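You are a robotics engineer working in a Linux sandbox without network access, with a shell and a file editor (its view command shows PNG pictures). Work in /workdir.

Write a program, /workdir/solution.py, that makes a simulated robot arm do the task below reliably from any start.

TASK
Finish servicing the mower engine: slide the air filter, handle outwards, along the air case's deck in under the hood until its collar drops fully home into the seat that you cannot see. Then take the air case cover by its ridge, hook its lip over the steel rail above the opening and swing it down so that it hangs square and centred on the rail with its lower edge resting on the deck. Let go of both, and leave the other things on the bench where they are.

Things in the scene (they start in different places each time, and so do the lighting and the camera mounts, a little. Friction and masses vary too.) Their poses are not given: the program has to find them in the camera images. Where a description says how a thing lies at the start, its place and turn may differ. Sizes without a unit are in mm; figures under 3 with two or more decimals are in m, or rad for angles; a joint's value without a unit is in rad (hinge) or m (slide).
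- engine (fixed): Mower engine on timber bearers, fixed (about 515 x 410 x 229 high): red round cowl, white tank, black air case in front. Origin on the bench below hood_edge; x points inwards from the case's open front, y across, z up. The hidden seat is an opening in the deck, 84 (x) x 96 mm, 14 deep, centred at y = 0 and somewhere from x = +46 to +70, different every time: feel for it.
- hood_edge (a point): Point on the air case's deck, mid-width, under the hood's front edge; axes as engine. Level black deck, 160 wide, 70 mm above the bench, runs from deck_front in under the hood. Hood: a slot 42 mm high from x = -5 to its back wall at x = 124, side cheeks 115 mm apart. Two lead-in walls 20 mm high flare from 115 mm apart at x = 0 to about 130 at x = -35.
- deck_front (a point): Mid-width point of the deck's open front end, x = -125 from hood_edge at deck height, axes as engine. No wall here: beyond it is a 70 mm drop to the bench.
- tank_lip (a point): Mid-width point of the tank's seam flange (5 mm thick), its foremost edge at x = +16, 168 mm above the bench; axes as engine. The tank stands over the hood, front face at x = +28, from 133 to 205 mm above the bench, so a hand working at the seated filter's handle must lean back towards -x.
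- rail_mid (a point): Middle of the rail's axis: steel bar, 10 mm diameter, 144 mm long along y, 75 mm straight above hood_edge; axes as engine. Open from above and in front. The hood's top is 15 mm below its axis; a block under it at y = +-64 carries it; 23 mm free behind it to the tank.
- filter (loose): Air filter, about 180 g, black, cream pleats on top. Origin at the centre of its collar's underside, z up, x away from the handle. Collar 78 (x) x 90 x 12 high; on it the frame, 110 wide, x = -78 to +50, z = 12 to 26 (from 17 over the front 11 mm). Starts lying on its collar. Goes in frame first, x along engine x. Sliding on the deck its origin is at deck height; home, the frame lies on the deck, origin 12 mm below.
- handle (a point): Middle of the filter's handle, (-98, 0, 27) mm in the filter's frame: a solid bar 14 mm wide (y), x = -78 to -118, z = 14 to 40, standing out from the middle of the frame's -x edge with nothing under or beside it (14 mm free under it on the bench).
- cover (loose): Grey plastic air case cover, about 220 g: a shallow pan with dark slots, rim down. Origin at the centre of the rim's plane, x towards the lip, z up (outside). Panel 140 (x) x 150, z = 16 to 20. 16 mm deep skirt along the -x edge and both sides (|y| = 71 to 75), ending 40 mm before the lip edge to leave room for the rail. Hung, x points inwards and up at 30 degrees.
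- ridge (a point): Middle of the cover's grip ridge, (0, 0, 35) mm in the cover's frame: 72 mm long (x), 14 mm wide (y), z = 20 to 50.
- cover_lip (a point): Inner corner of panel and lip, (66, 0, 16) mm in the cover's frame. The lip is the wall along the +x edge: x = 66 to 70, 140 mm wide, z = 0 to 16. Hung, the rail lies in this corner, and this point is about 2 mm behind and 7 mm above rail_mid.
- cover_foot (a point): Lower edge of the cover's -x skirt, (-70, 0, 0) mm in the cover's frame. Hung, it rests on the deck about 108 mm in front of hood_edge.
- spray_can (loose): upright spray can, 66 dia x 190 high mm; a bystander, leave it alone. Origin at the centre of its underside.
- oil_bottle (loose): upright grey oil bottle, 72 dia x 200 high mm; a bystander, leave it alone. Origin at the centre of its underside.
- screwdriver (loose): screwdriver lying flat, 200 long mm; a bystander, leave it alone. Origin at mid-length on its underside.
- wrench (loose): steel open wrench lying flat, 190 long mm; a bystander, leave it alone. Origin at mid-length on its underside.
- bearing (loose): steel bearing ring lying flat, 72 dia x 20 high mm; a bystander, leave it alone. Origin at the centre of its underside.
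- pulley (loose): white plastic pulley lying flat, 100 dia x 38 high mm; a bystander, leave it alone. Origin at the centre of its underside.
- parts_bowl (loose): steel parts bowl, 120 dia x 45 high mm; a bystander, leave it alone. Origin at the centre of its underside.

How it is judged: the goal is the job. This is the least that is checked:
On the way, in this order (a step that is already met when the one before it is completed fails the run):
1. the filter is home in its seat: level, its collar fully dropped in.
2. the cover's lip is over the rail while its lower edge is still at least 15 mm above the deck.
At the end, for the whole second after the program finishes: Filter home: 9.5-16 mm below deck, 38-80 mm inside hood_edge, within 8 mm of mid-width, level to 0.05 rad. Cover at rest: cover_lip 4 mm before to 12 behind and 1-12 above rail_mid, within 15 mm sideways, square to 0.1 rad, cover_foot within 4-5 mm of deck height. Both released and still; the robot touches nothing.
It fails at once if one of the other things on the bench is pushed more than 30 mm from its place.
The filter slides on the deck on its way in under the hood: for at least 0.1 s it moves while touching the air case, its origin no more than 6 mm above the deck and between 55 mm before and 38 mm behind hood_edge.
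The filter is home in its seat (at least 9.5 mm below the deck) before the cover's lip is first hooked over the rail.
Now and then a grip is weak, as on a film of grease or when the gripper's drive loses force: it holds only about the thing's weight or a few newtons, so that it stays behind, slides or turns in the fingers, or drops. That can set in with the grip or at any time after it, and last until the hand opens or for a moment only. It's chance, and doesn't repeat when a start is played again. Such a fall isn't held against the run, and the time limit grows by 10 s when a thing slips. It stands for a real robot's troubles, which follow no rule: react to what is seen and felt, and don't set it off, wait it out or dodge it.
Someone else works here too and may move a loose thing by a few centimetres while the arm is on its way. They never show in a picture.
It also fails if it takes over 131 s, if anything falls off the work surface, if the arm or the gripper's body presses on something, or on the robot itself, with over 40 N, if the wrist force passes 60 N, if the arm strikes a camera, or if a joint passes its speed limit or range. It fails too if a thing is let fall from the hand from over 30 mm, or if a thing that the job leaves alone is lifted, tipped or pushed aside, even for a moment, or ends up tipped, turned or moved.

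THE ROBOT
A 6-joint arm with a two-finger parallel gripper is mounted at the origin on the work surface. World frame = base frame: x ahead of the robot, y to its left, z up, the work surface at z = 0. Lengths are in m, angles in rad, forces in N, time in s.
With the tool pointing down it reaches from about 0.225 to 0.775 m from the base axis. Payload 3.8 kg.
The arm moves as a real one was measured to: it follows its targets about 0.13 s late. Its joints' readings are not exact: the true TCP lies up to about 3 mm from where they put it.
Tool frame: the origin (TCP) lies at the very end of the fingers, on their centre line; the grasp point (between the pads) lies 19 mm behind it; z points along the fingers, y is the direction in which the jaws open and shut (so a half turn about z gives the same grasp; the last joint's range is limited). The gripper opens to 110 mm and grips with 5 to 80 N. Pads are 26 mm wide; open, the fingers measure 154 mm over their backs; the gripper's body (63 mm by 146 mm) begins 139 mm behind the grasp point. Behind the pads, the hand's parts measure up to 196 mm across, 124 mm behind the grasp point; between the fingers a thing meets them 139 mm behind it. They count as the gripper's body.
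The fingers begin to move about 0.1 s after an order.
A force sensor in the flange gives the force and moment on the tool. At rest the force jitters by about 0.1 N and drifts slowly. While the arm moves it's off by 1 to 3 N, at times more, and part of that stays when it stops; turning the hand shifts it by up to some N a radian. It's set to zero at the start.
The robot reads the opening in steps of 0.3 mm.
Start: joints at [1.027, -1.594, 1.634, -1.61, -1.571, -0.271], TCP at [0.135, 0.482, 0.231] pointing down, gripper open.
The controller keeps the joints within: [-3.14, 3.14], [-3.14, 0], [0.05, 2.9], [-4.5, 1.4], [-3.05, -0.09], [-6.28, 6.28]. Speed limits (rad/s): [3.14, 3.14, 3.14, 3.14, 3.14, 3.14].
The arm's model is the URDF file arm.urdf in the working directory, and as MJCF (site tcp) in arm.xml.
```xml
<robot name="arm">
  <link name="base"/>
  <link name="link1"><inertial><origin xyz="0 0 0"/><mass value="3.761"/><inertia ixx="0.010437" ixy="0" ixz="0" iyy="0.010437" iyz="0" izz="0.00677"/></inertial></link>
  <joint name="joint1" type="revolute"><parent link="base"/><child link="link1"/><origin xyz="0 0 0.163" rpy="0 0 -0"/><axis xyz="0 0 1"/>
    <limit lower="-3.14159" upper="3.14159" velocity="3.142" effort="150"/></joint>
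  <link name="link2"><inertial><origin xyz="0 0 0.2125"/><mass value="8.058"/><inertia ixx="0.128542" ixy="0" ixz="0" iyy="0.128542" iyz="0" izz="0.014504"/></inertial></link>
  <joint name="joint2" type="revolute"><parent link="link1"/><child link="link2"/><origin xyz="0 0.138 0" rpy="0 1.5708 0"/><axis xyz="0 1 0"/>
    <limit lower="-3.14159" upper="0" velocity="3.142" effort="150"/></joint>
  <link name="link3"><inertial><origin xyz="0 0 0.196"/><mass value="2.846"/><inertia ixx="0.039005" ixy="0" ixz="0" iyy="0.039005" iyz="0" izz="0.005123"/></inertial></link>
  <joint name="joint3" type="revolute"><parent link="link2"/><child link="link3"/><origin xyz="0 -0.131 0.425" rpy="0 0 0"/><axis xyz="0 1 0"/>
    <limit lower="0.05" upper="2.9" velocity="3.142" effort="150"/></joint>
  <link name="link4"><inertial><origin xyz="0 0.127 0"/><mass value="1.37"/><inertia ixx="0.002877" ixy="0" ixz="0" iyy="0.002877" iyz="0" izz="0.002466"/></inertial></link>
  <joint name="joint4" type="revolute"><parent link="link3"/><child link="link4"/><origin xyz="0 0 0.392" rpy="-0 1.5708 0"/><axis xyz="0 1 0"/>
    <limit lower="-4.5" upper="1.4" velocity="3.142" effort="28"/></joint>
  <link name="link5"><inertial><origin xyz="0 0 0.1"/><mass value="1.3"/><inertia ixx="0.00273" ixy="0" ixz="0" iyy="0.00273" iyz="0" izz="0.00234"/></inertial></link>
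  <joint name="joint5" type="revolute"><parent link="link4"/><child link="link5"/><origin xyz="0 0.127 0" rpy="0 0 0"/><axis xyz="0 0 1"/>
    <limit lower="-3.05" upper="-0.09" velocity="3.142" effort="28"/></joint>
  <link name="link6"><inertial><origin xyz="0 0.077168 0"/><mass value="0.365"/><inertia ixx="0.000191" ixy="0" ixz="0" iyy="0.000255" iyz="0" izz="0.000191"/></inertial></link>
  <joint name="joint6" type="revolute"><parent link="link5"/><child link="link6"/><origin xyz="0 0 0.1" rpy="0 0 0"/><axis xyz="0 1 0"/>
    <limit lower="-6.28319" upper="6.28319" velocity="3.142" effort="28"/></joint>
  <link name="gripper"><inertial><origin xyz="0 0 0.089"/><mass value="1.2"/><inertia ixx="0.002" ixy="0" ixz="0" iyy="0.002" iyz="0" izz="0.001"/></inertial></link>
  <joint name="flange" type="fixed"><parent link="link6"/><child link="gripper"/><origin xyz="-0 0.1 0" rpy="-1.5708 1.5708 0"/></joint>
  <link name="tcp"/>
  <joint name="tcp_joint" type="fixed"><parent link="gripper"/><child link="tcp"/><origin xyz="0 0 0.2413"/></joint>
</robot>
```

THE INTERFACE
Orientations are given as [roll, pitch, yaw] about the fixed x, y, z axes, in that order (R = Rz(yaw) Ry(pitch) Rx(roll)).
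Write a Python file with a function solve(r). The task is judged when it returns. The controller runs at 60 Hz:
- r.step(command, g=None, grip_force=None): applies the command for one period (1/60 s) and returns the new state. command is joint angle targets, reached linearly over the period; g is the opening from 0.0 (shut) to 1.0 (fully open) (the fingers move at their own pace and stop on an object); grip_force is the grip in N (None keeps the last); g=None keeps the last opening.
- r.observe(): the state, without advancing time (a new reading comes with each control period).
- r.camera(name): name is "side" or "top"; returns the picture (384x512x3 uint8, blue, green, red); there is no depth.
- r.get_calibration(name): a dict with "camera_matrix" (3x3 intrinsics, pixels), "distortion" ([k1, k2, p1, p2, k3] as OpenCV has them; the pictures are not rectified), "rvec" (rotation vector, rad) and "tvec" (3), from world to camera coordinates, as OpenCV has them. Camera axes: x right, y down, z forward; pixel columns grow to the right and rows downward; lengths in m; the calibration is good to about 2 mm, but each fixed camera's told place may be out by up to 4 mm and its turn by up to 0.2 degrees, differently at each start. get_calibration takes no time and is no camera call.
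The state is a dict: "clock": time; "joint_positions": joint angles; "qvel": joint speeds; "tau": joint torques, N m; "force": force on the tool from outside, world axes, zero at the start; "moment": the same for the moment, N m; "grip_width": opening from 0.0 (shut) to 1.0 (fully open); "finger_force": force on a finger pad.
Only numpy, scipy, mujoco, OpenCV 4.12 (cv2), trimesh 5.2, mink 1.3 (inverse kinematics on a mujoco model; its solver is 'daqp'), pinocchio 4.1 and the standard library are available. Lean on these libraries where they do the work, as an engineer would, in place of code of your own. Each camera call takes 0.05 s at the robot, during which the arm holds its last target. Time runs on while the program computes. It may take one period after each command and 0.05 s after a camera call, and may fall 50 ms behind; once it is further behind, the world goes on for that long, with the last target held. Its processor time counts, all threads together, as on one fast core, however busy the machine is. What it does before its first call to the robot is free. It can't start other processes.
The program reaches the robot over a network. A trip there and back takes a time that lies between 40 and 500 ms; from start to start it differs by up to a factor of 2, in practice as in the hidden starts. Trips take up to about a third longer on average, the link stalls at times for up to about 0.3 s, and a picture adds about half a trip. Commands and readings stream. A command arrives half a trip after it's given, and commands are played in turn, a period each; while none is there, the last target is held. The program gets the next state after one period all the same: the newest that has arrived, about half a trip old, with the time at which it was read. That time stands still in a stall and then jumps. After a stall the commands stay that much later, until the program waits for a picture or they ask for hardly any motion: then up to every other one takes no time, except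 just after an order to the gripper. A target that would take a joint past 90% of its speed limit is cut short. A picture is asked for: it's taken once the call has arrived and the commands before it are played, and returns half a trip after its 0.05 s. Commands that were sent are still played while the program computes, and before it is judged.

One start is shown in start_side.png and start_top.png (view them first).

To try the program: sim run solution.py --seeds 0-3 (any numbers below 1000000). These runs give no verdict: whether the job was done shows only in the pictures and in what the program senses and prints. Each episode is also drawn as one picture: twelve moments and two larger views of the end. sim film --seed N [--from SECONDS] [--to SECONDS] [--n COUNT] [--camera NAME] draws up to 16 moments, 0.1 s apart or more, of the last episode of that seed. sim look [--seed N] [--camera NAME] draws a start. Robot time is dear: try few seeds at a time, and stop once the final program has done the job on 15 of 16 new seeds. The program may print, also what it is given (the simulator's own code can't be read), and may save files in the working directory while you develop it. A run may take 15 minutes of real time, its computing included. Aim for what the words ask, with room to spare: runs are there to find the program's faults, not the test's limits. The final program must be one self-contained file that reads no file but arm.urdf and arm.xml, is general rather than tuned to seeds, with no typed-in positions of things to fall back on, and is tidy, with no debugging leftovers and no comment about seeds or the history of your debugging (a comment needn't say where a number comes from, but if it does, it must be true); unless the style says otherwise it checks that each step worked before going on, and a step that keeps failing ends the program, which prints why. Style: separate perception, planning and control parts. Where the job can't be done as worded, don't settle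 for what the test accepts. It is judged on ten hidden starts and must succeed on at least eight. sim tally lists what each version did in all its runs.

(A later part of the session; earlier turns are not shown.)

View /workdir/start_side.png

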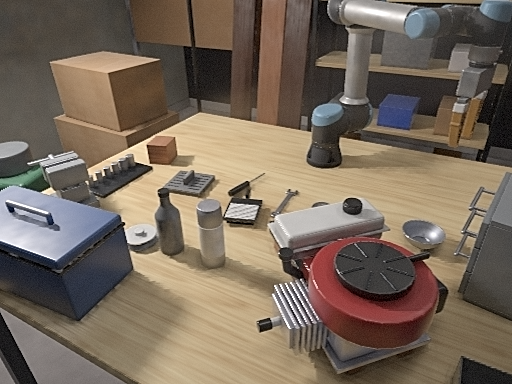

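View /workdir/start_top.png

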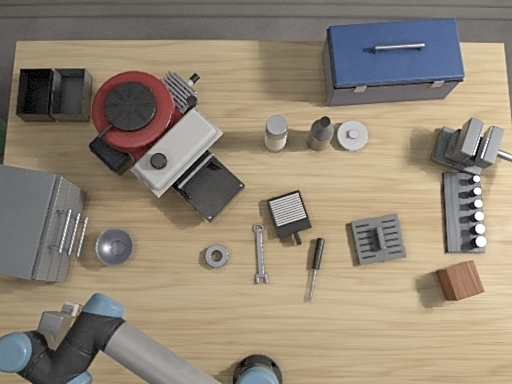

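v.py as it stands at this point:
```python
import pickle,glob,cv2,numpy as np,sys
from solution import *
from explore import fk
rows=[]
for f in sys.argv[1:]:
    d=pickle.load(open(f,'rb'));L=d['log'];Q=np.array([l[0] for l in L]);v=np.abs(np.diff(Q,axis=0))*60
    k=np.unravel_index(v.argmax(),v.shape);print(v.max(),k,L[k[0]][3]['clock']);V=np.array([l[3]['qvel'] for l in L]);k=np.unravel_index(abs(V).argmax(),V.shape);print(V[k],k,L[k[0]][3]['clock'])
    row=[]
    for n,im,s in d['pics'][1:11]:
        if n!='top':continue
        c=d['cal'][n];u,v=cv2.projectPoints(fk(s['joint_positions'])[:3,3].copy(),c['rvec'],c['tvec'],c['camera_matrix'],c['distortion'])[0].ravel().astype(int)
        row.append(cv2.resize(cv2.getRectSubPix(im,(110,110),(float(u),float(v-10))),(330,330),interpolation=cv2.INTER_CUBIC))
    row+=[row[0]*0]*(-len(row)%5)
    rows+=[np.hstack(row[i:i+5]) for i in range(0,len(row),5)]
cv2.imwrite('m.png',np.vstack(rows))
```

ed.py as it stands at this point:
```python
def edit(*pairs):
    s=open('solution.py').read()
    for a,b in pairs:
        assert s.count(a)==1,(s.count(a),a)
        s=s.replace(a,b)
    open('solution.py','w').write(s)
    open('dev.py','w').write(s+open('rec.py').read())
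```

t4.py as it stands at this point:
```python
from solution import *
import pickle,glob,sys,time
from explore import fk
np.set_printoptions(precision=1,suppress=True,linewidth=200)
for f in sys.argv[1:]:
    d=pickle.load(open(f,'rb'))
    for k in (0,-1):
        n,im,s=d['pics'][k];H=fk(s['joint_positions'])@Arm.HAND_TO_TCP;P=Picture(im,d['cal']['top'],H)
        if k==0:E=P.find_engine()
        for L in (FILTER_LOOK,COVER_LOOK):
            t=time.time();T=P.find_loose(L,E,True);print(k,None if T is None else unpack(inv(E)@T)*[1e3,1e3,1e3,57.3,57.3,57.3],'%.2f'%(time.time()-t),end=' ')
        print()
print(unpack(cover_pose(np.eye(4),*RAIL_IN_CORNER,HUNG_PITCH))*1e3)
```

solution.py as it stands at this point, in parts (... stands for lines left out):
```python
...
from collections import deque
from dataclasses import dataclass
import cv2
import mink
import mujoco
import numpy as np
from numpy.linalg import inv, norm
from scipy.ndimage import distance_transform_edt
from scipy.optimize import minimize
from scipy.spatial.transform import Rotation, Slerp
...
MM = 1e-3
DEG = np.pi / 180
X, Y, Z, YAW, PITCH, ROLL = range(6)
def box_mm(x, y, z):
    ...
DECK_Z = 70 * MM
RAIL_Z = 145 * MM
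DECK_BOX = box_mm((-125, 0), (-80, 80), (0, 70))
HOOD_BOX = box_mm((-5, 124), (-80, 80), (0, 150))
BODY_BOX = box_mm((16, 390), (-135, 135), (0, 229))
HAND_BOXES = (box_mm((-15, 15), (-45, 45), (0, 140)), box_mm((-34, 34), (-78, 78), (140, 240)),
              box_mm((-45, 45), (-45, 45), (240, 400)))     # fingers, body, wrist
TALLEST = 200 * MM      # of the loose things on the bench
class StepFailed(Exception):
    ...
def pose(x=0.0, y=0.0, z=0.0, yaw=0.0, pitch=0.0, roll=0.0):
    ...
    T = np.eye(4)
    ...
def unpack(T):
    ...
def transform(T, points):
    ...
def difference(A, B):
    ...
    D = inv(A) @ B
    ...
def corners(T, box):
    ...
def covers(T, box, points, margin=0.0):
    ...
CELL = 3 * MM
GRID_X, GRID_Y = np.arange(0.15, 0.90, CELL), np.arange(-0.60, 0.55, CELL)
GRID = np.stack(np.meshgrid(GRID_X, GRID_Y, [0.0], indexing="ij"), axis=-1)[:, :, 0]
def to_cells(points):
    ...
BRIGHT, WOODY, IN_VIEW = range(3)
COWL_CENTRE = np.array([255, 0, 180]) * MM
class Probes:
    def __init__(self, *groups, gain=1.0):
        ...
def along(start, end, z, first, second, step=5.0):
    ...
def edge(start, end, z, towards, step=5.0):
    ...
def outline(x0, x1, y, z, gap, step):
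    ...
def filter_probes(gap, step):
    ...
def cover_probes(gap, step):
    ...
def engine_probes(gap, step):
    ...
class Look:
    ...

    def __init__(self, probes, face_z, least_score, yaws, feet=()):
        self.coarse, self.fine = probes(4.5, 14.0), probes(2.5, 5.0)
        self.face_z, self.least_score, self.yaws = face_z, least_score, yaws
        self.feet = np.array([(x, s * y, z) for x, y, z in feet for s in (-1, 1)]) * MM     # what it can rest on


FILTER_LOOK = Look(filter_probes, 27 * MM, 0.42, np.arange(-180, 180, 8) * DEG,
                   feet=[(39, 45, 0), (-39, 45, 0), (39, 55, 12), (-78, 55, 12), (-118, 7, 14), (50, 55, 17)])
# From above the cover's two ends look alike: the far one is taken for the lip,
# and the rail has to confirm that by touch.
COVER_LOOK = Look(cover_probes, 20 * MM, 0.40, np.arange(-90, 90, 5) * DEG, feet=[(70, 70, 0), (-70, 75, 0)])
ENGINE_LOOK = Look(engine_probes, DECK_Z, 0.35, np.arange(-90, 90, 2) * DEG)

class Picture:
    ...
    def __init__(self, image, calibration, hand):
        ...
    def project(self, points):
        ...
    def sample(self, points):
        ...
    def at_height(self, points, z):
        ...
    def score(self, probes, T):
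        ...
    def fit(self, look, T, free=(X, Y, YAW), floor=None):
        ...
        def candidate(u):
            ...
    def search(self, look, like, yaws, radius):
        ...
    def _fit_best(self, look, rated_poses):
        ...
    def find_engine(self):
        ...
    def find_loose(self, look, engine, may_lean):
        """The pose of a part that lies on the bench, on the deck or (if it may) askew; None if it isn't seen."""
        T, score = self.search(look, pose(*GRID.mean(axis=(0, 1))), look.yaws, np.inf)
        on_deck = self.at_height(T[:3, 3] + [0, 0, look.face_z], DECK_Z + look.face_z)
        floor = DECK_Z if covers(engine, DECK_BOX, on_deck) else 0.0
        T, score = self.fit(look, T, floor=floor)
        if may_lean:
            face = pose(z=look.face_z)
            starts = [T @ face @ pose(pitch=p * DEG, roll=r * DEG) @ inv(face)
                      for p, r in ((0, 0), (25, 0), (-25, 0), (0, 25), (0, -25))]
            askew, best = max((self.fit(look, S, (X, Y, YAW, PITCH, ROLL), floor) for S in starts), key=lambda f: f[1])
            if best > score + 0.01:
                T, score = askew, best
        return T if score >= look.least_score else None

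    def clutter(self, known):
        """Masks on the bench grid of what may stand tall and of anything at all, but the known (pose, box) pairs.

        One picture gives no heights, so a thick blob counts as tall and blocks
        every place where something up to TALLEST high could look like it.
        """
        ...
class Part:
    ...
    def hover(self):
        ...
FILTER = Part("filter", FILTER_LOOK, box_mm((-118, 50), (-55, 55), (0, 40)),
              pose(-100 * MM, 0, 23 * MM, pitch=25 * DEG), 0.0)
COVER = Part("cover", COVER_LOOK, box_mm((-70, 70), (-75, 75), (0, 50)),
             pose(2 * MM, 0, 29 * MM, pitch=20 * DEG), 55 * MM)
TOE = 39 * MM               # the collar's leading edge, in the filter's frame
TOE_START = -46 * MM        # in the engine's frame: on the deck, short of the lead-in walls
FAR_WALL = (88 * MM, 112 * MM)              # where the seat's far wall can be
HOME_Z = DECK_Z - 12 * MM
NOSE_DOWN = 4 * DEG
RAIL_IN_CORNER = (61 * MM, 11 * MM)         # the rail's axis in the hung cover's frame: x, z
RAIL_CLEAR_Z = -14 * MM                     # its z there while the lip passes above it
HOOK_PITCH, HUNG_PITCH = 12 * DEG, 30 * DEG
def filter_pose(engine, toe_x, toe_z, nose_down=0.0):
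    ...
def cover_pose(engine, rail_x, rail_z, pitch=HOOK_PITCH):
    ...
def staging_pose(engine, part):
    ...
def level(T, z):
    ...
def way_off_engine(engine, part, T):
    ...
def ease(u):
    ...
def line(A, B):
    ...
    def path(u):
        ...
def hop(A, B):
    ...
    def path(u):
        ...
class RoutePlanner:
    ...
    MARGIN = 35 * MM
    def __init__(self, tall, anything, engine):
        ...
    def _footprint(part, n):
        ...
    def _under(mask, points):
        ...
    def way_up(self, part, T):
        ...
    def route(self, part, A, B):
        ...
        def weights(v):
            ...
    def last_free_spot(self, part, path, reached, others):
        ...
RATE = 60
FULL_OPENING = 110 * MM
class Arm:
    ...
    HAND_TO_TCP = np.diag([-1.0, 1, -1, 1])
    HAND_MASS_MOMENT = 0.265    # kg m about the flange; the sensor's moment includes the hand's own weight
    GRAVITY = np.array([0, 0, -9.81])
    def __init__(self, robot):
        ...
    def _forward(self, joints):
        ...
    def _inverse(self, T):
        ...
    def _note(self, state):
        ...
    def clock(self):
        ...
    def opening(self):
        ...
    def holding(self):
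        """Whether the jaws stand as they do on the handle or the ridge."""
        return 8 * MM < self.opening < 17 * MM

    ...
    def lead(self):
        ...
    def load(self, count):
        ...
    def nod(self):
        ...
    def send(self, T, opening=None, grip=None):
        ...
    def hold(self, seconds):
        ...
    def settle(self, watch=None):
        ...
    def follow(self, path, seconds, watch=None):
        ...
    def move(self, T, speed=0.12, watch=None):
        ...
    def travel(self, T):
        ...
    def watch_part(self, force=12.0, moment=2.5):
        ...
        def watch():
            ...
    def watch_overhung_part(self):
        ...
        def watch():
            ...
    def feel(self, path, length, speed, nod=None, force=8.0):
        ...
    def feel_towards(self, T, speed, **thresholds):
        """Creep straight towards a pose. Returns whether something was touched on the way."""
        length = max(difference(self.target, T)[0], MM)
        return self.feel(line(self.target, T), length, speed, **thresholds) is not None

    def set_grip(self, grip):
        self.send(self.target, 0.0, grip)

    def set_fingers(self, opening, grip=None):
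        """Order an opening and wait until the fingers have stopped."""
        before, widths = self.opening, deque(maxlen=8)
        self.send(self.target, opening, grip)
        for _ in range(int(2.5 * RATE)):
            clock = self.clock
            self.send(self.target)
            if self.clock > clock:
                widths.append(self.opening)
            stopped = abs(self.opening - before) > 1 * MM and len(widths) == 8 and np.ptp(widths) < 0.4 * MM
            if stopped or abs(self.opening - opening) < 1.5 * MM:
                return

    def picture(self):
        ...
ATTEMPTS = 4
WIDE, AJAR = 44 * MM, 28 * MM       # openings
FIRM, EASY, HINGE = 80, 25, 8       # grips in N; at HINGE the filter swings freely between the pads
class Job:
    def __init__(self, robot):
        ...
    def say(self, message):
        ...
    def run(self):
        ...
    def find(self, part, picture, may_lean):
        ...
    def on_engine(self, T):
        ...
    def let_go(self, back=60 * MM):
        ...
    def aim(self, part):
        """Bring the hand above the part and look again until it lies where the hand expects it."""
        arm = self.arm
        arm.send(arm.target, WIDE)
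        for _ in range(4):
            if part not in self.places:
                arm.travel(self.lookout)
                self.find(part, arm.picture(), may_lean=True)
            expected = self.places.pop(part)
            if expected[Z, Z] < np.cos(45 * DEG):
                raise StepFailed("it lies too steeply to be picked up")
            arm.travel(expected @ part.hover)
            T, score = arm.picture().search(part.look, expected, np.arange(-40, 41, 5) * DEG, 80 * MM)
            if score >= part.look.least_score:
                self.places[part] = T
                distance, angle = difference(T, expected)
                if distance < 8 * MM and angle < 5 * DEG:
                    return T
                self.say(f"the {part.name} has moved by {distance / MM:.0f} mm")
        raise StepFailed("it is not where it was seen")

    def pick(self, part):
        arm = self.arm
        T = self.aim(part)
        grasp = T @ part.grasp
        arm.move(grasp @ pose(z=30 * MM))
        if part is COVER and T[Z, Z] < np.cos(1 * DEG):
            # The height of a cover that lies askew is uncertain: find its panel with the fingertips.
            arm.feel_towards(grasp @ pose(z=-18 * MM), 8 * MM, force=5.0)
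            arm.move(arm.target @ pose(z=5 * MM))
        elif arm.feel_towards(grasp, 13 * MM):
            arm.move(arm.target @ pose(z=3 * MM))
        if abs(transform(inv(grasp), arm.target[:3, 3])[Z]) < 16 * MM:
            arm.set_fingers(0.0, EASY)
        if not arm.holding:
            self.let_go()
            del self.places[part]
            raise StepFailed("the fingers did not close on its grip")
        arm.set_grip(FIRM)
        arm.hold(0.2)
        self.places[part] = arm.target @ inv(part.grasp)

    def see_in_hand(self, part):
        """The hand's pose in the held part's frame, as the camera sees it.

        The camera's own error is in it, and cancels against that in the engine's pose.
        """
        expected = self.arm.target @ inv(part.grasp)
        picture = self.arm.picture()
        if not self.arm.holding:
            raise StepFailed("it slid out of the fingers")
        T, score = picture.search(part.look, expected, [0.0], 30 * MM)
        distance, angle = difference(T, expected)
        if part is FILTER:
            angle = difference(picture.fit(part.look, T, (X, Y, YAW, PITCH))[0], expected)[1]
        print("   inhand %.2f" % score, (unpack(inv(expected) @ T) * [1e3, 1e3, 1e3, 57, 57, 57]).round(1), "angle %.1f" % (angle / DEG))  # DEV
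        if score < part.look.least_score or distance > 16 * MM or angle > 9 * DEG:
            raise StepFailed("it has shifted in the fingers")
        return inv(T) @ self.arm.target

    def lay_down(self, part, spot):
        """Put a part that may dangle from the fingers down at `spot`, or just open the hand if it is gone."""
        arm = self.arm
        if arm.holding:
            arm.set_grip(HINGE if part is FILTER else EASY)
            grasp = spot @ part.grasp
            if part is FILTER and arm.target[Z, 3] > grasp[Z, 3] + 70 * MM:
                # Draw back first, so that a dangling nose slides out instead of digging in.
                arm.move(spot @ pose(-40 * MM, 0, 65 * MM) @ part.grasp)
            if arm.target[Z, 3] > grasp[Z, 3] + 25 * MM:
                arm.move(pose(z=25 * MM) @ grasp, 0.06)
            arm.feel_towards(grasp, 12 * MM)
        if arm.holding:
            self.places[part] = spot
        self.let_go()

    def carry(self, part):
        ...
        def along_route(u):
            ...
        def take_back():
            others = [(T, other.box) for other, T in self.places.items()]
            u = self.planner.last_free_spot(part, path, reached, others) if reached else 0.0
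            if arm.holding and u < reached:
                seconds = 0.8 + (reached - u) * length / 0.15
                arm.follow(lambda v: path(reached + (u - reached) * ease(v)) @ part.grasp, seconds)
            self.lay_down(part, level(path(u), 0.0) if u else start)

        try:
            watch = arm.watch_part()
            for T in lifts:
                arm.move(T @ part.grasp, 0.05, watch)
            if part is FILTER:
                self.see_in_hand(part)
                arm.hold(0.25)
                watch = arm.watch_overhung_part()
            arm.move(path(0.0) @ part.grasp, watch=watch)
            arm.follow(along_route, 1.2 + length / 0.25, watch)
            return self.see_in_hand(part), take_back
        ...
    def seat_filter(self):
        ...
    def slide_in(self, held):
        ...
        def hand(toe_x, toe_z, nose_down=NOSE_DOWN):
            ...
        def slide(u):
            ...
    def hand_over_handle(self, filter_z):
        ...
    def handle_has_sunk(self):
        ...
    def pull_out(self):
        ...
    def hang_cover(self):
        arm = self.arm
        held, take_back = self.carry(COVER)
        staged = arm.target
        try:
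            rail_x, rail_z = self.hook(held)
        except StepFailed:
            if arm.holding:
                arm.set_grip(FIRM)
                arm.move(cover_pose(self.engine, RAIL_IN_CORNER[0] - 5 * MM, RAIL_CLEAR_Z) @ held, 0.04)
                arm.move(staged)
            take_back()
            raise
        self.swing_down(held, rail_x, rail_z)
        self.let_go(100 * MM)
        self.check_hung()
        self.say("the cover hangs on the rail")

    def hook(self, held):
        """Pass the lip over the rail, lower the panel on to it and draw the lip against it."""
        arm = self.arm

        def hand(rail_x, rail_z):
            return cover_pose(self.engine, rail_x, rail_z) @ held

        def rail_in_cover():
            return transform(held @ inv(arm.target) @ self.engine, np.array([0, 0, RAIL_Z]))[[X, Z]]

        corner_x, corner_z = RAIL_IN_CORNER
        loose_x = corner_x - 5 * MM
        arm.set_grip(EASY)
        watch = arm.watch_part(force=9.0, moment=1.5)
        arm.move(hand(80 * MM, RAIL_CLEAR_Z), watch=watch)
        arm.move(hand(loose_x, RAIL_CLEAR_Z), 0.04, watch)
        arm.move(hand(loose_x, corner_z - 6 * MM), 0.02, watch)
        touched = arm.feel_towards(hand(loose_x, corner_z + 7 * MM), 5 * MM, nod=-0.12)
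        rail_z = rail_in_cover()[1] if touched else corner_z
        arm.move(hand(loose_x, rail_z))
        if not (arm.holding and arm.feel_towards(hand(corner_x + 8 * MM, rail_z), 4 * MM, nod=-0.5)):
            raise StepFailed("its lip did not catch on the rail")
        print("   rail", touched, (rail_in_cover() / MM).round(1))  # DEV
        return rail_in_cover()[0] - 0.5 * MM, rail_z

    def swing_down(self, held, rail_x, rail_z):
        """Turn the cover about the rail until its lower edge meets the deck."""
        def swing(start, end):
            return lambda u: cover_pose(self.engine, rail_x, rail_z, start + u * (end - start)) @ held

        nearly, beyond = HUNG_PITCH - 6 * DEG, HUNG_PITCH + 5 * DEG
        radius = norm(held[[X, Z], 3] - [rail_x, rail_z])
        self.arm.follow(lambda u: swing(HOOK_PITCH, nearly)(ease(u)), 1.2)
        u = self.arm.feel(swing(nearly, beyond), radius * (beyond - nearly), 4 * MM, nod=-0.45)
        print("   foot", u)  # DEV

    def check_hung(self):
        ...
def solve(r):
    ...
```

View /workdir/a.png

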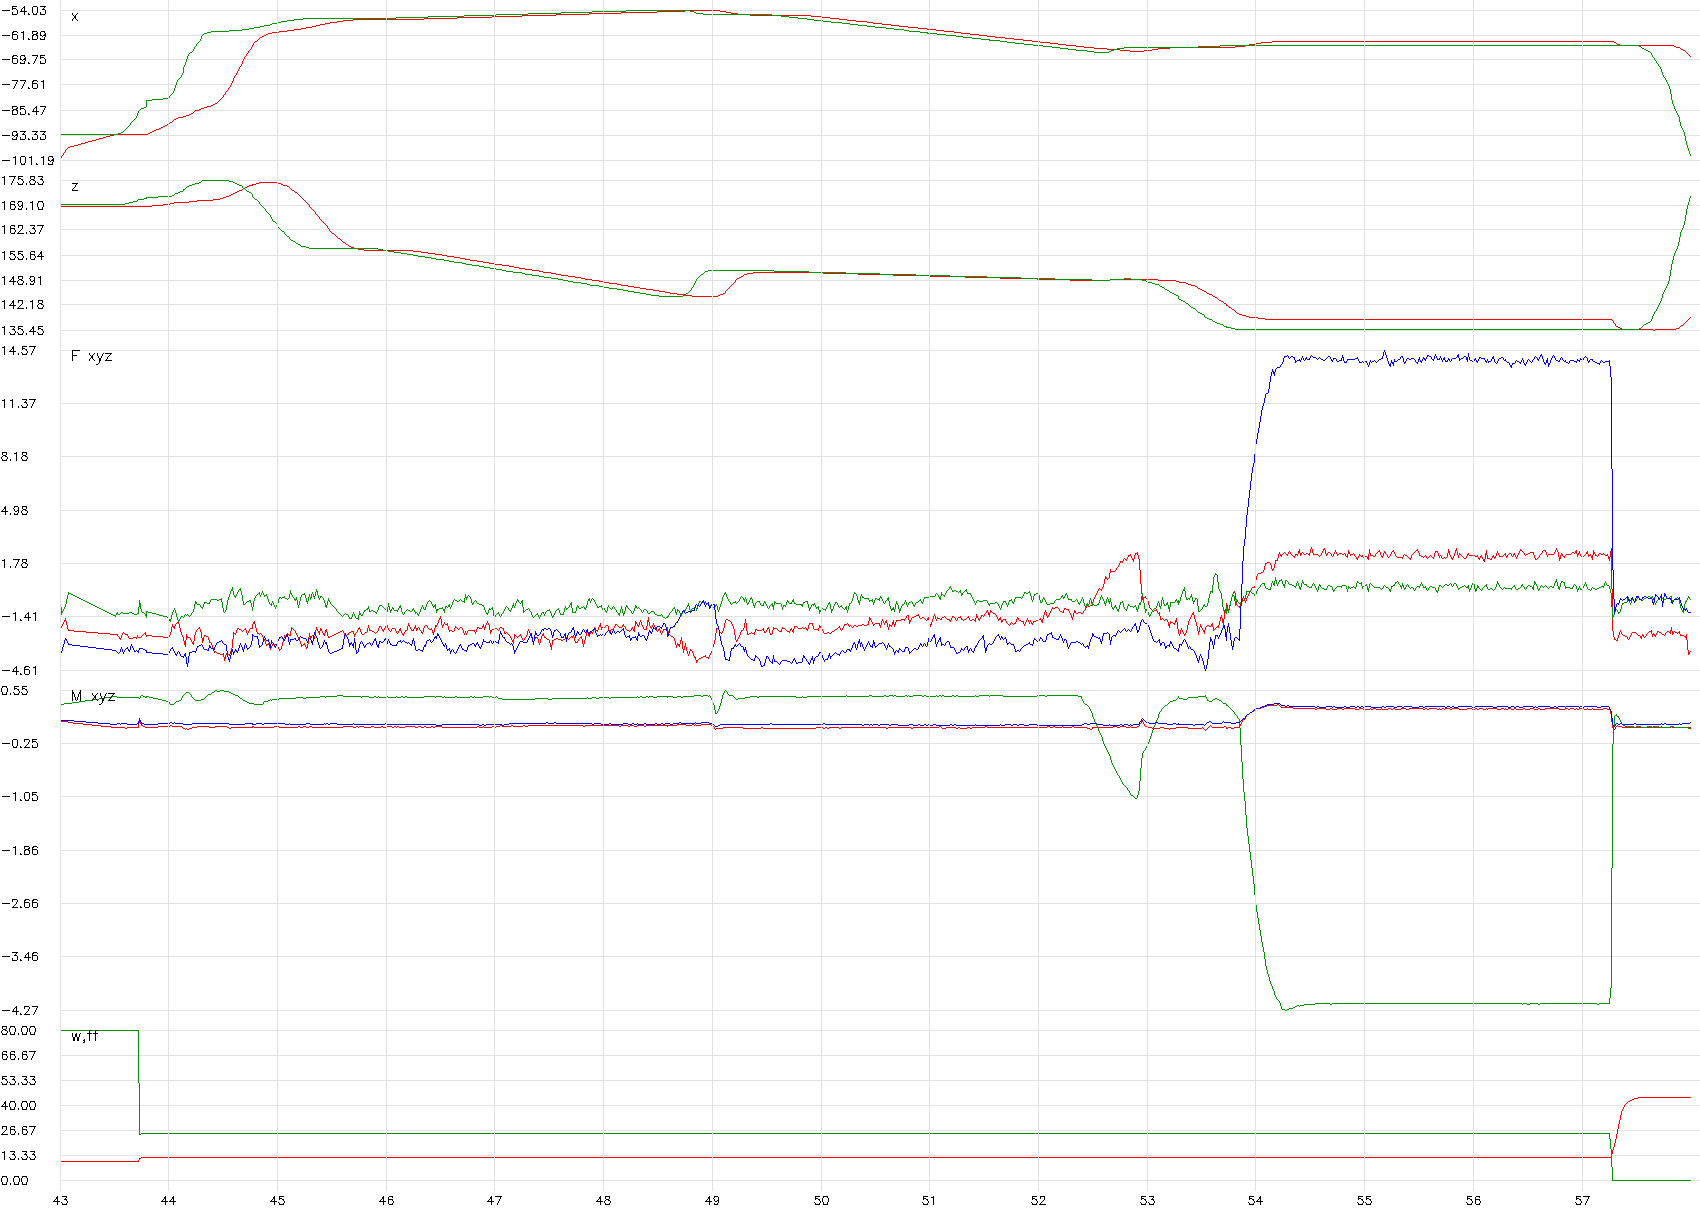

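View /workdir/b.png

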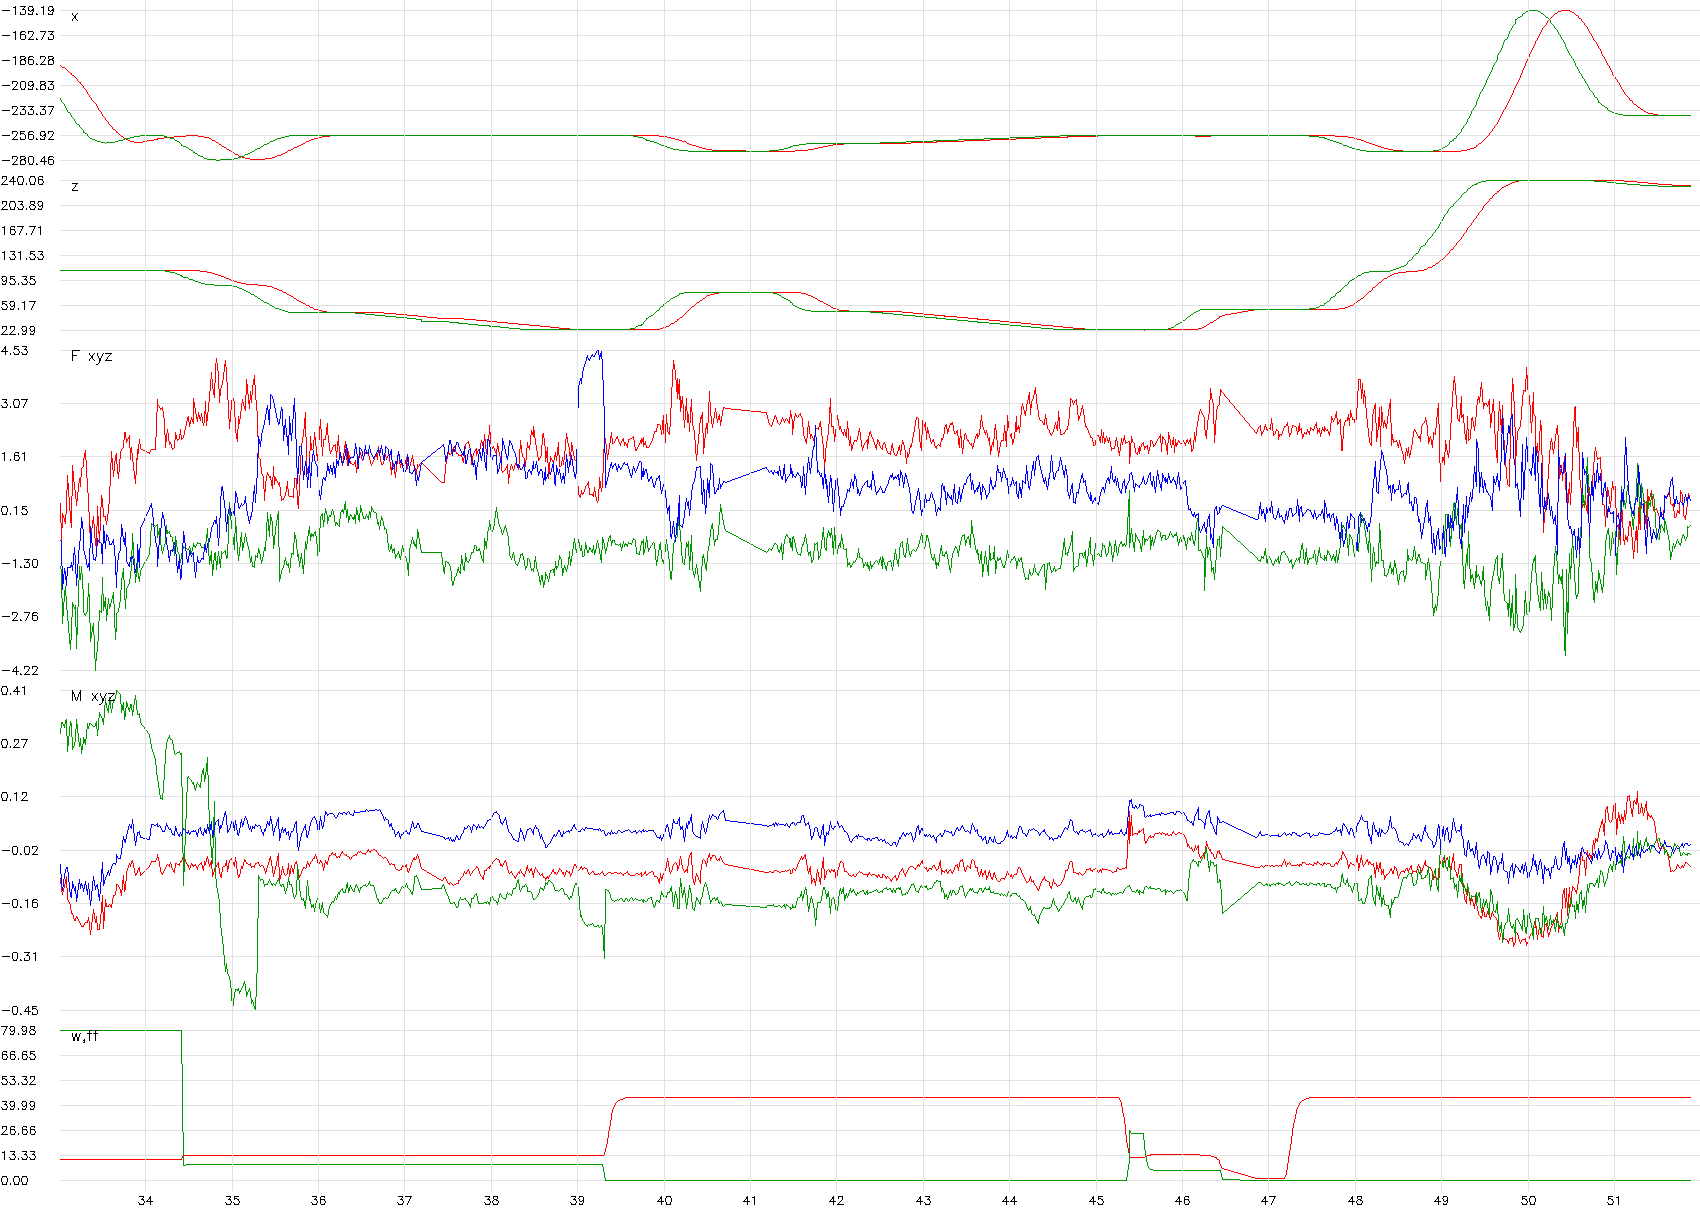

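```bash
cd /workdir; python pl.py logs/21713_12295.pkl 36 44 a.png; python pl.py logs/21686_12293.pkl 33 54 b.png; python v.py logs/21713_12295.pkl
```

View /workdir/a.png

View /workdir/b.png

```text
1.48659214866314 (np.int64(126), np.int64(0)) 2.925
-1.478598088860956 (np.int64(148), np.int64(0)) 3.2917
```

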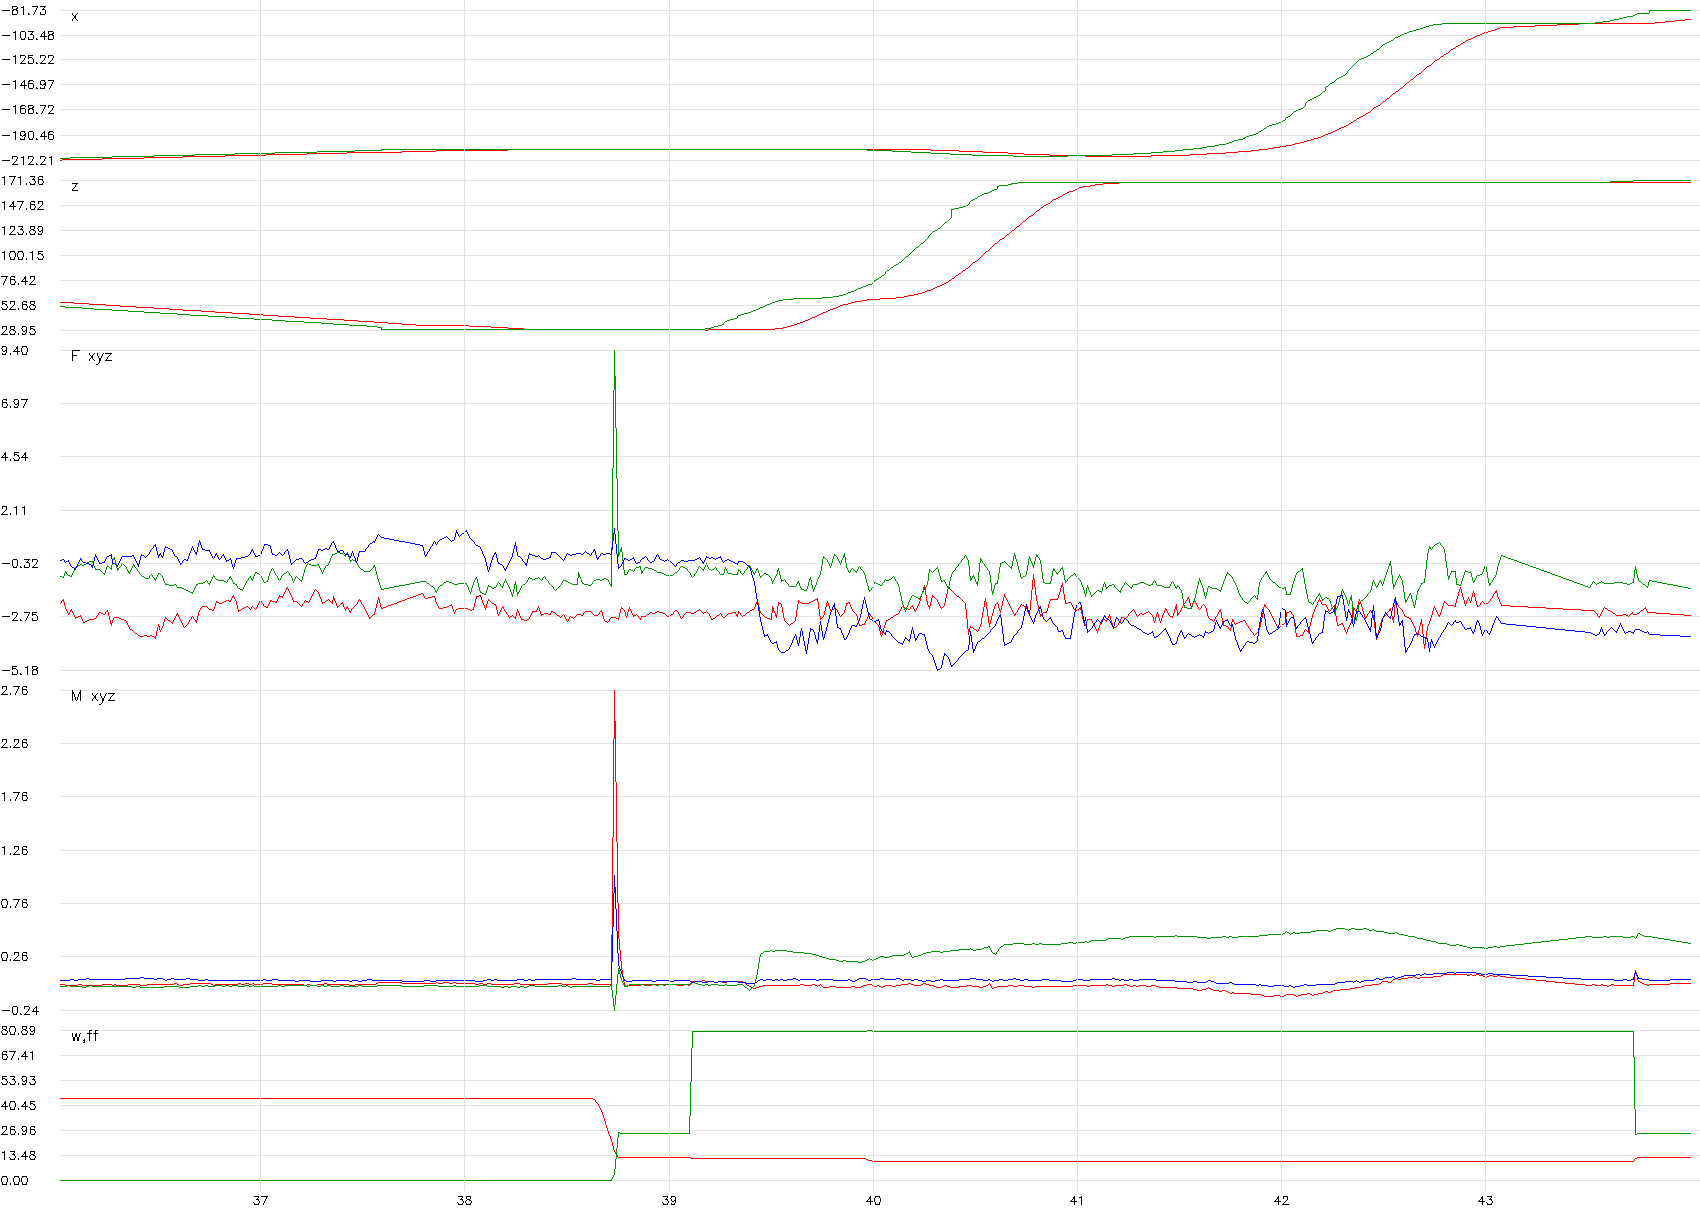

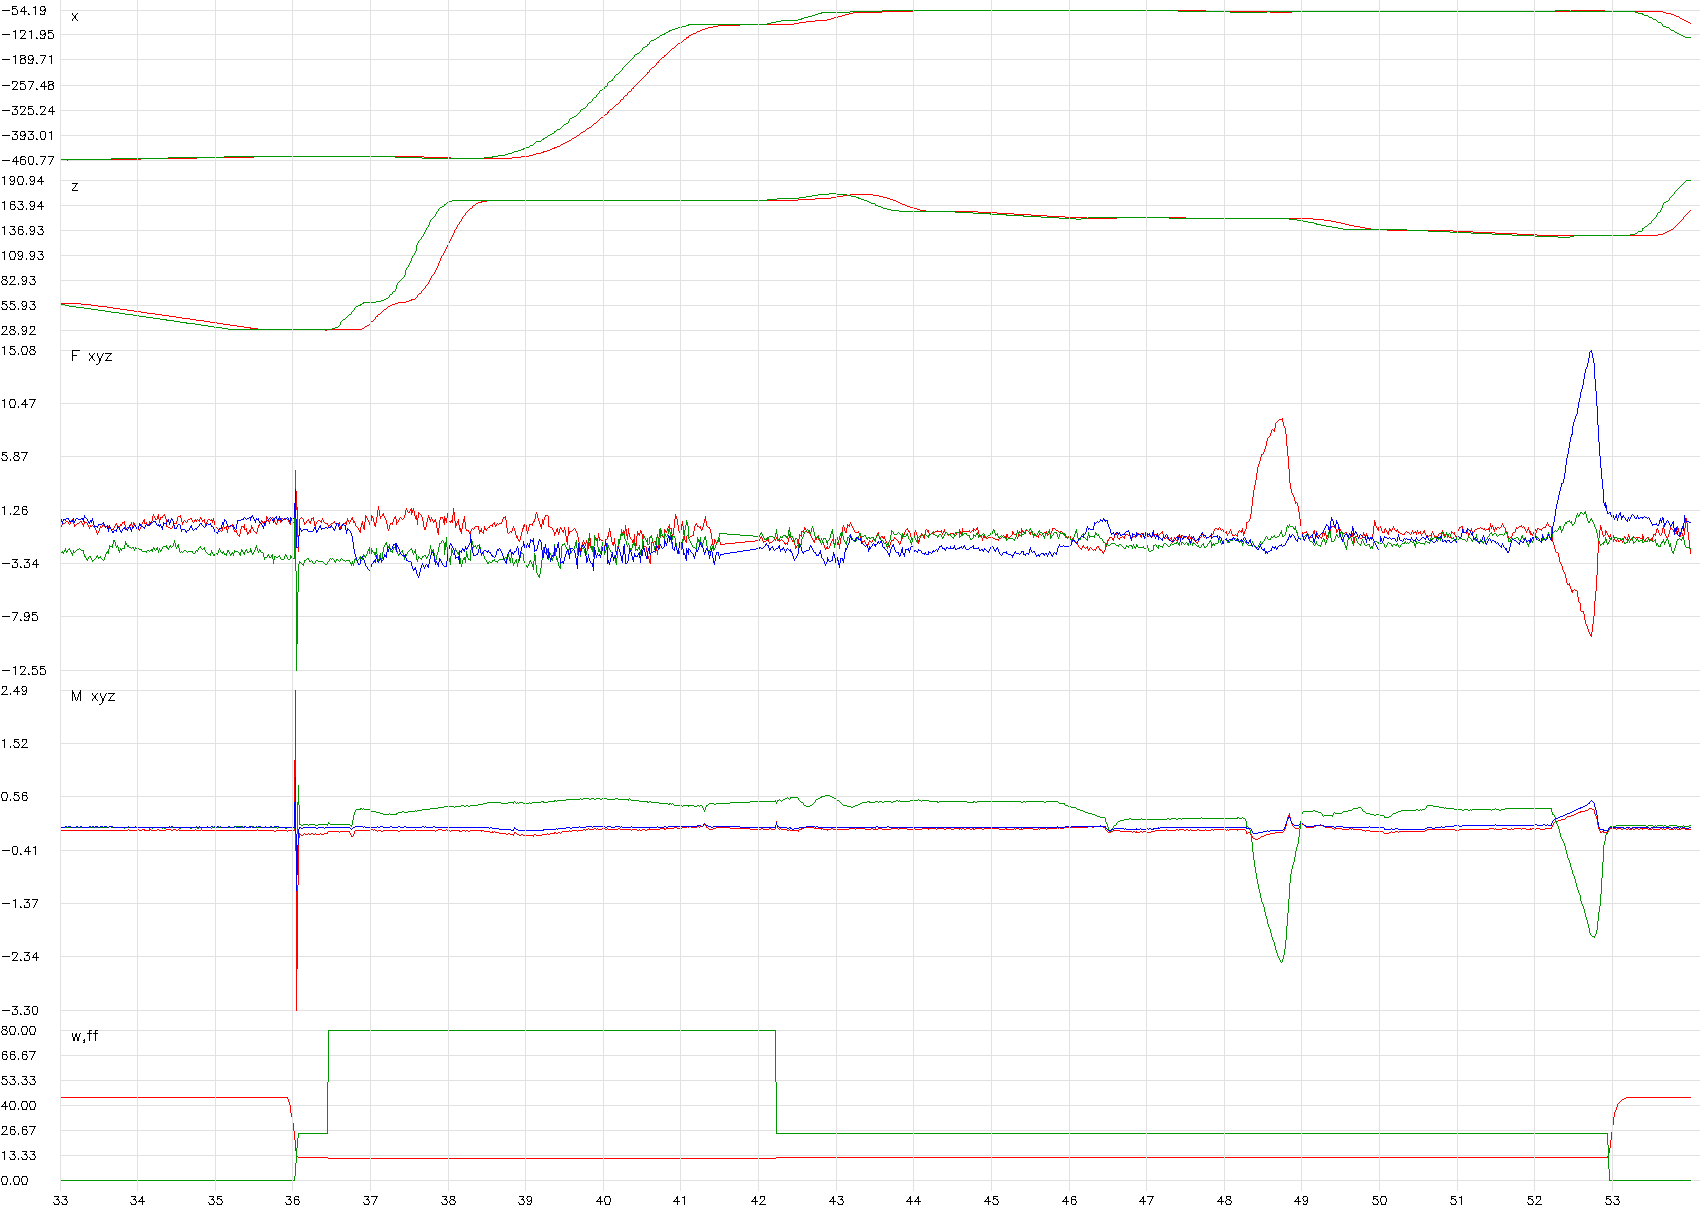

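```bash
cd /workdir; python - <<'E'
from ed import edit
edit(
("27 * MM, 0.42,","27 * MM, 0.48,"),
('''        T, score = self.fit(look, T, floor=floor)
        if may_lean:
            face = pose(z=look.face_z)
            starts = [T @ face @ pose(pitch=p * DEG, roll=r * DEG) @ inv(face)
                      for p, r in ((0, 0), (25, 0), (-25, 0), (0, 25), (0, -25))]
            askew, best = max((self.fit(look, S, (X, Y, YAW, PITCH, ROLL), floor) for S in starts), key=lambda f: f[1])
            if best > score + 0.01:
                T, score = askew, best
''','''        face = pose(z=look.face_z)

        def refit(S, free):
            S, _ = self.search(look, self.fit(look, S, free, floor)[0], [0.0], 30 * MM)
            return self.fit(look, S, free, floor)

        T, score = refit(T, (X, Y, YAW))
        if may_lean:
            starts = [T @ face @ pose(pitch=p * DEG, roll=r * DEG) @ inv(face)
                      for p, r in ((0, 0), (25, 0), (-25, 0), (0, 25), (0, -25))]
            askew, best = max((refit(S, (X, Y, YAW, PITCH, ROLL)) for S in starts), key=lambda fitted: fitted[1])
            if best > score + 0.01:
                T, score = askew, best
'''),
("return 8 * MM < self.opening","return 7 * MM < self.opening"),
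('''    def set_fingers(self''','''    def tighten(self, grip):
        """Raise the grip. Returns whether the pads' force has followed."""
        self.set_grip(grip)
        for _ in range(int(1.5 * RATE)):
            if self.state["finger_force"] > 0.7 * grip:
                return True
            self.send(self.target)
        return False

    def set_fingers(self'''),
('''        arm.set_grip(FIRM)
        arm.hold(0.2)
''','''        if not arm.tighten(FIRM):
            self.let_go()
            raise StepFailed("the grip is weak")
'''),
("def see_in_hand(self, part):","def see_in_hand(self, part, slack):"),
('''        distance, angle = difference(T, expected)
        if part is FILTER:
            angle = difference(picture.fit(part.look, T, (X, Y, YAW, PITCH))[0], expected)[1]
''','''        x, y, _, yaw, _, _ = unpack(inv(expected) @ T)
'''),
(''', "angle %.1f" % (angle / DEG))''',")"),
("distance > 16 * MM or angle > 9 * DEG:","abs(x) > slack or abs(y) > 16 * MM or abs(yaw) > 5 * DEG:"),
('''        The camera's own error is in it, and cancels against that in the engine's pose.
''','''        The camera's own error is in it, and cancels against that in the engine's pose.
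        A part that has slid or drooped shows up more than `slack` ahead or behind.
'''),
("                self.see_in_hand(part)\n","                self.see_in_hand(part, 5 * MM)\n"),
("return self.see_in_hand(part), take_back","return self.see_in_hand(part, 13 * MM), take_back"),
('''            arm.set_grip(HINGE if part is FILTER else EASY)
''','''            arm.set_grip(2 * EASY)
'''),
('''            arm.feel_towards(grasp, 12 * MM)
''','''            arm.set_grip(HINGE if part is FILTER else EASY)
            arm.feel_towards(grasp, 12 * MM)
'''),
('''        self.swing_down(held, rail_x, rail_z)
        self.let_go(100 * MM)
''','''        swung = self.swing_down(held, rail_x, rail_z)
        self.let_go(100 * MM)
        if swung < 7 * DEG:
            raise StepFailed("its lower edge was almost down before the lip was hooked")
'''),
("rail_in_cover()[0] - 0.5 * MM","rail_in_cover()[0] - 1 * MM"),
('''meets the deck."""
        def swing(start, end):
            return lambda u: cover_pose(self.engine, rail_x, rail_z, start + u * (end - start)) @ held

        nearly, beyond = HUNG_PITCH - 6 * DEG, HUNG_PITCH + 5 * DEG
        radius = norm(held[[X, Z], 3] - [rail_x, rail_z])
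        self.arm.follow(lambda u: swing(HOOK_PITCH, nearly)(ease(u)), 1.2)
        u = self.arm.feel(swing(nearly, beyond), radius * (beyond - nearly), 4 * MM, nod=-0.45)
        print("   foot", u)  # DEV
''','''meets the deck. Returns the angle turned."""
        most = HUNG_PITCH + 5 * DEG - HOOK_PITCH
        radius = norm(held[[X, Z], 3] - [rail_x, rail_z])
        touch = self.arm.feel(lambda u: cover_pose(self.engine, rail_x, rail_z, HOOK_PITCH + u * most) @ held,
                              radius * most, 5 * MM, nod=-0.7, force=6.0)
        print("   foot", touch and touch * most / DEG)  # DEV
        return most if touch is None else touch * most
'''),
('''        arm.move(hand(loose_x, rail_z))
''','''        arm.move(hand(loose_x, rail_z))
        arm.hold(0.2)
'''),
("        return rail_in_cover()[0] - 1 * MM, rail_z\n","""        rail_x = rail_in_cover()[0] - 1 * MM
        arm.move(hand(rail_x, rail_z))
        arm.hold(0.3)
        return rail_x, rail_z
"""),
)
E
python t4.py logs/209* logs/21417* logs/21466*; sim run dev.py --seeds 5-10
```

```text
0 [-503.5 -290.2   -0.   -28.7   -0.     0. ] 1.20 0 [-234.  -174.8    0.   -49.    -0.     0. ] 1.24 
-1 None 1.18 -1 [-46.6   0.6 105.2  -0.4  28.8   1.3] 1.24 
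0 [-138.4 -155.5   -0.   -25.5   -0.     0. ] 1.32 0 [-361.8 -317.4    0.   -11.2   -0.     0. ] 1.24 
-1 None 1.10 -1 [-46.9  -0.6 104.2  -0.3  28.    1.2] 1.23 
0 [-186.3 -113.    -0.   -39.7   -0.     0. ] 1.12 0 [-453.8 -319.7    0.   -32.7   -0.     0. ] 1.24 
-1 None 1.27 -1 [-46.8   0.1 106.   -0.6  28.9   1.8] 1.28 
0 [-200.1 -136.7   -0.   -62.7   -0.     0. ] 1.12 0 [-395.2 -295.4    0.   -31.3   -0.     0. ] 1.84 
-1 None 1.16 -1 [-46.4  -0.5 107.9   0.8  30.5  -2.1] 1.54 
[-47.3   0.  105.    0.  523.6   0. ]
seed 5: ran (55.43 s, 0.83 s of it while the program computed)
  peaks (forces smoothed over 0.04 s; joint_speed as a share of its limit): {'wrist_N': 21.0, 'joint_speed': 0.44}
  printed:
       inhand 0.88 [-0.4 -0.9  0.   0.1 -0.  -0. ]
       inhand 0.74 [-1.3  0.8  0.   0.1 -0.   0. ]
       wall 90.2
     26.0 s  the filter is home
       inhand 0.73 [ 0.7  0.4 -0.2  0.1  0.   0. ]
       rail True [60.6 12.8]
       foot 18.214628690342884
     53.8 s  cover off its ideal place by 2.0 mm inwards, -0.4 mm across, 0.1 deg
     53.8 s  the cover hangs on the rail
    /workdir/logs/21933_16427.pkl
seed 6: ran (60.88 s, 1.17 s of it while the program computed)
  peaks (forces smoothed over 0.04 s; joint_speed as a share of its limit): {'wrist_N': 19.92, 'joint_speed': 0.54}
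  printed:
       inhand 0.77 [-0.3 -0.6 -0.   0.6 -0.  -0. ]
       inhand 0.73 [-3.   0.3  0.   0.4 -0.   0. ]
       wall 111.4
     31.6 s  the filter is home
       inhand 0.76 [-4.1 -0.9  0.9  0.4  0.   0.1]
       rail True [62.3 11. ]
       foot 18.91866755163147
     59.2 s  cover off its ideal place by 0.7 mm inwards, -0.5 mm across, -0.2 deg
     59.2 s  the cover hangs on the rail
    /workdir/logs/21942_16430.pkl
seed 7: ran (67.43 s, 1.27 s of it while the program computed)
  peaks (forces smoothed over 0.04 s; joint_speed as a share of its limit): {'wrist_N': 28.41, 'joint_speed': 0.54}
  printed:
     13.5 s  filter, attempt 1: the grip is weak
       inhand 0.80 [-0.8  0.7  0.   0.2 -0.  -0. ]
       inhand 0.76 [-3.6 -1.9  0.  -0.1 -0.   0. ]
       wall 94.7
     37.9 s  the filter is home
       inhand 0.77 [-2.3 -0.9  0.5 -0.   0.  -0. ]
       rail True [61.4 11.6]
       foot 18.74324021757495
     65.9 s  cover off its ideal place by 1.0 mm inwards, -0.5 mm across, 0.0 deg
     65.9 s  the cover hangs on the rail
    /workdir/logs/21944_16433.pkl
seed 8: ran (63.55 s, 1.01 s of it while the program computed)
  peaks (forces smoothed over 0.04 s; joint_speed as a share of its limit): {'wrist_N': 31.9, 'joint_speed': 0.43}; upsets: ['filter was moved 16 mm at 4.6 s']
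  printed:
      5.3 s  the filter has moved by 16 mm
       inhand 0.86 [-0.5 -1.9 -0.   0.2 -0.  -0. ]
       inhand 0.78 [-2.9 -1.4  0.   0.1 -0.   0. ]
       wall 109.5
     32.5 s  the filter is home
       inhand 0.80 [-1.7 -1.   0.4  0.2  0.   0. ]
       rail True [61.2 11.8]
       foot 18.379270230934313
     62.0 s  cover off its ideal place by 1.2 mm inwards, -0.5 mm across, 0.2 deg
     62.0 s  the cover hangs on the rail
    /workdir/logs/21943_16431.pkl
seed 9: ran (59.07 s, 1.48 s of it while the program computed)
  peaks (forces smoothed over 0.04 s; joint_speed as a share of its limit): {'wrist_N': 18.88, 'joint_speed': 0.42}; upsets: ['filter was moved 22 mm at 5.0 s']
  printed:
      5.9 s  the filter has moved by 22 mm
       inhand 0.85 [-0.7  3.2  0.  -0.3 -0.   0. ]
       inhand 0.74 [ 0.3 -3.7 -0.  -0.5 -0.   0. ]
       wall 105.6
     31.5 s  the filter is home
       inhand 0.76 [-0.8 -3.   0.2 -0.1  0.  -0. ]
       rail True [60.7 10.9]
       foot 16.947987932797826
     57.6 s  cover off its ideal place by 1.4 mm inwards, -0.6 mm across, -0.3 deg
     57.6 s  the cover hangs on the rail
    /workdir/logs/22031_17944.pkl
seed 10: ran (62.89 s, 1.31 s of it while the program computed)
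  peaks (forces smoothed over 0.04 s; joint_speed as a share of its limit): {'wrist_N': 25.12, 'joint_speed': 0.44}
  printed:
       inhand 0.80 [-0.4 -0.1  0.  -0.  -0.  -0. ]
       inhand 0.69 [-0.6 -1.9  0.  -0.1 -0.   0. ]
       wall 100.4
     31.1 s  the filter is home
       inhand 0.73 [ 0.9 -1.4 -0.2  0.1  0.   0. ]
       rail True [61.5 12.5]
       foot 17.853776708128734
     61.3 s  cover off its ideal place by 1.3 mm inwards, -0.4 mm across, -0.1 deg
     61.3 s  the cover hangs on the rail
    /workdir/logs/22045_18199.pkl
seed 5 drawn, picture: /workdir/pics/film_21_5.png
seed 6 drawn, picture: /workdir/pics/film_21_6.png
seed 7 drawn, picture: /workdir/pics/film_21_7.png
seed 8 drawn, picture: /workdir/pics/film_21_8.png
seed 9 drawn, picture: /workdir/pics/film_21_9.png
seed 10 drawn, picture: /workdir/pics/film_21_10.png
6 run
```

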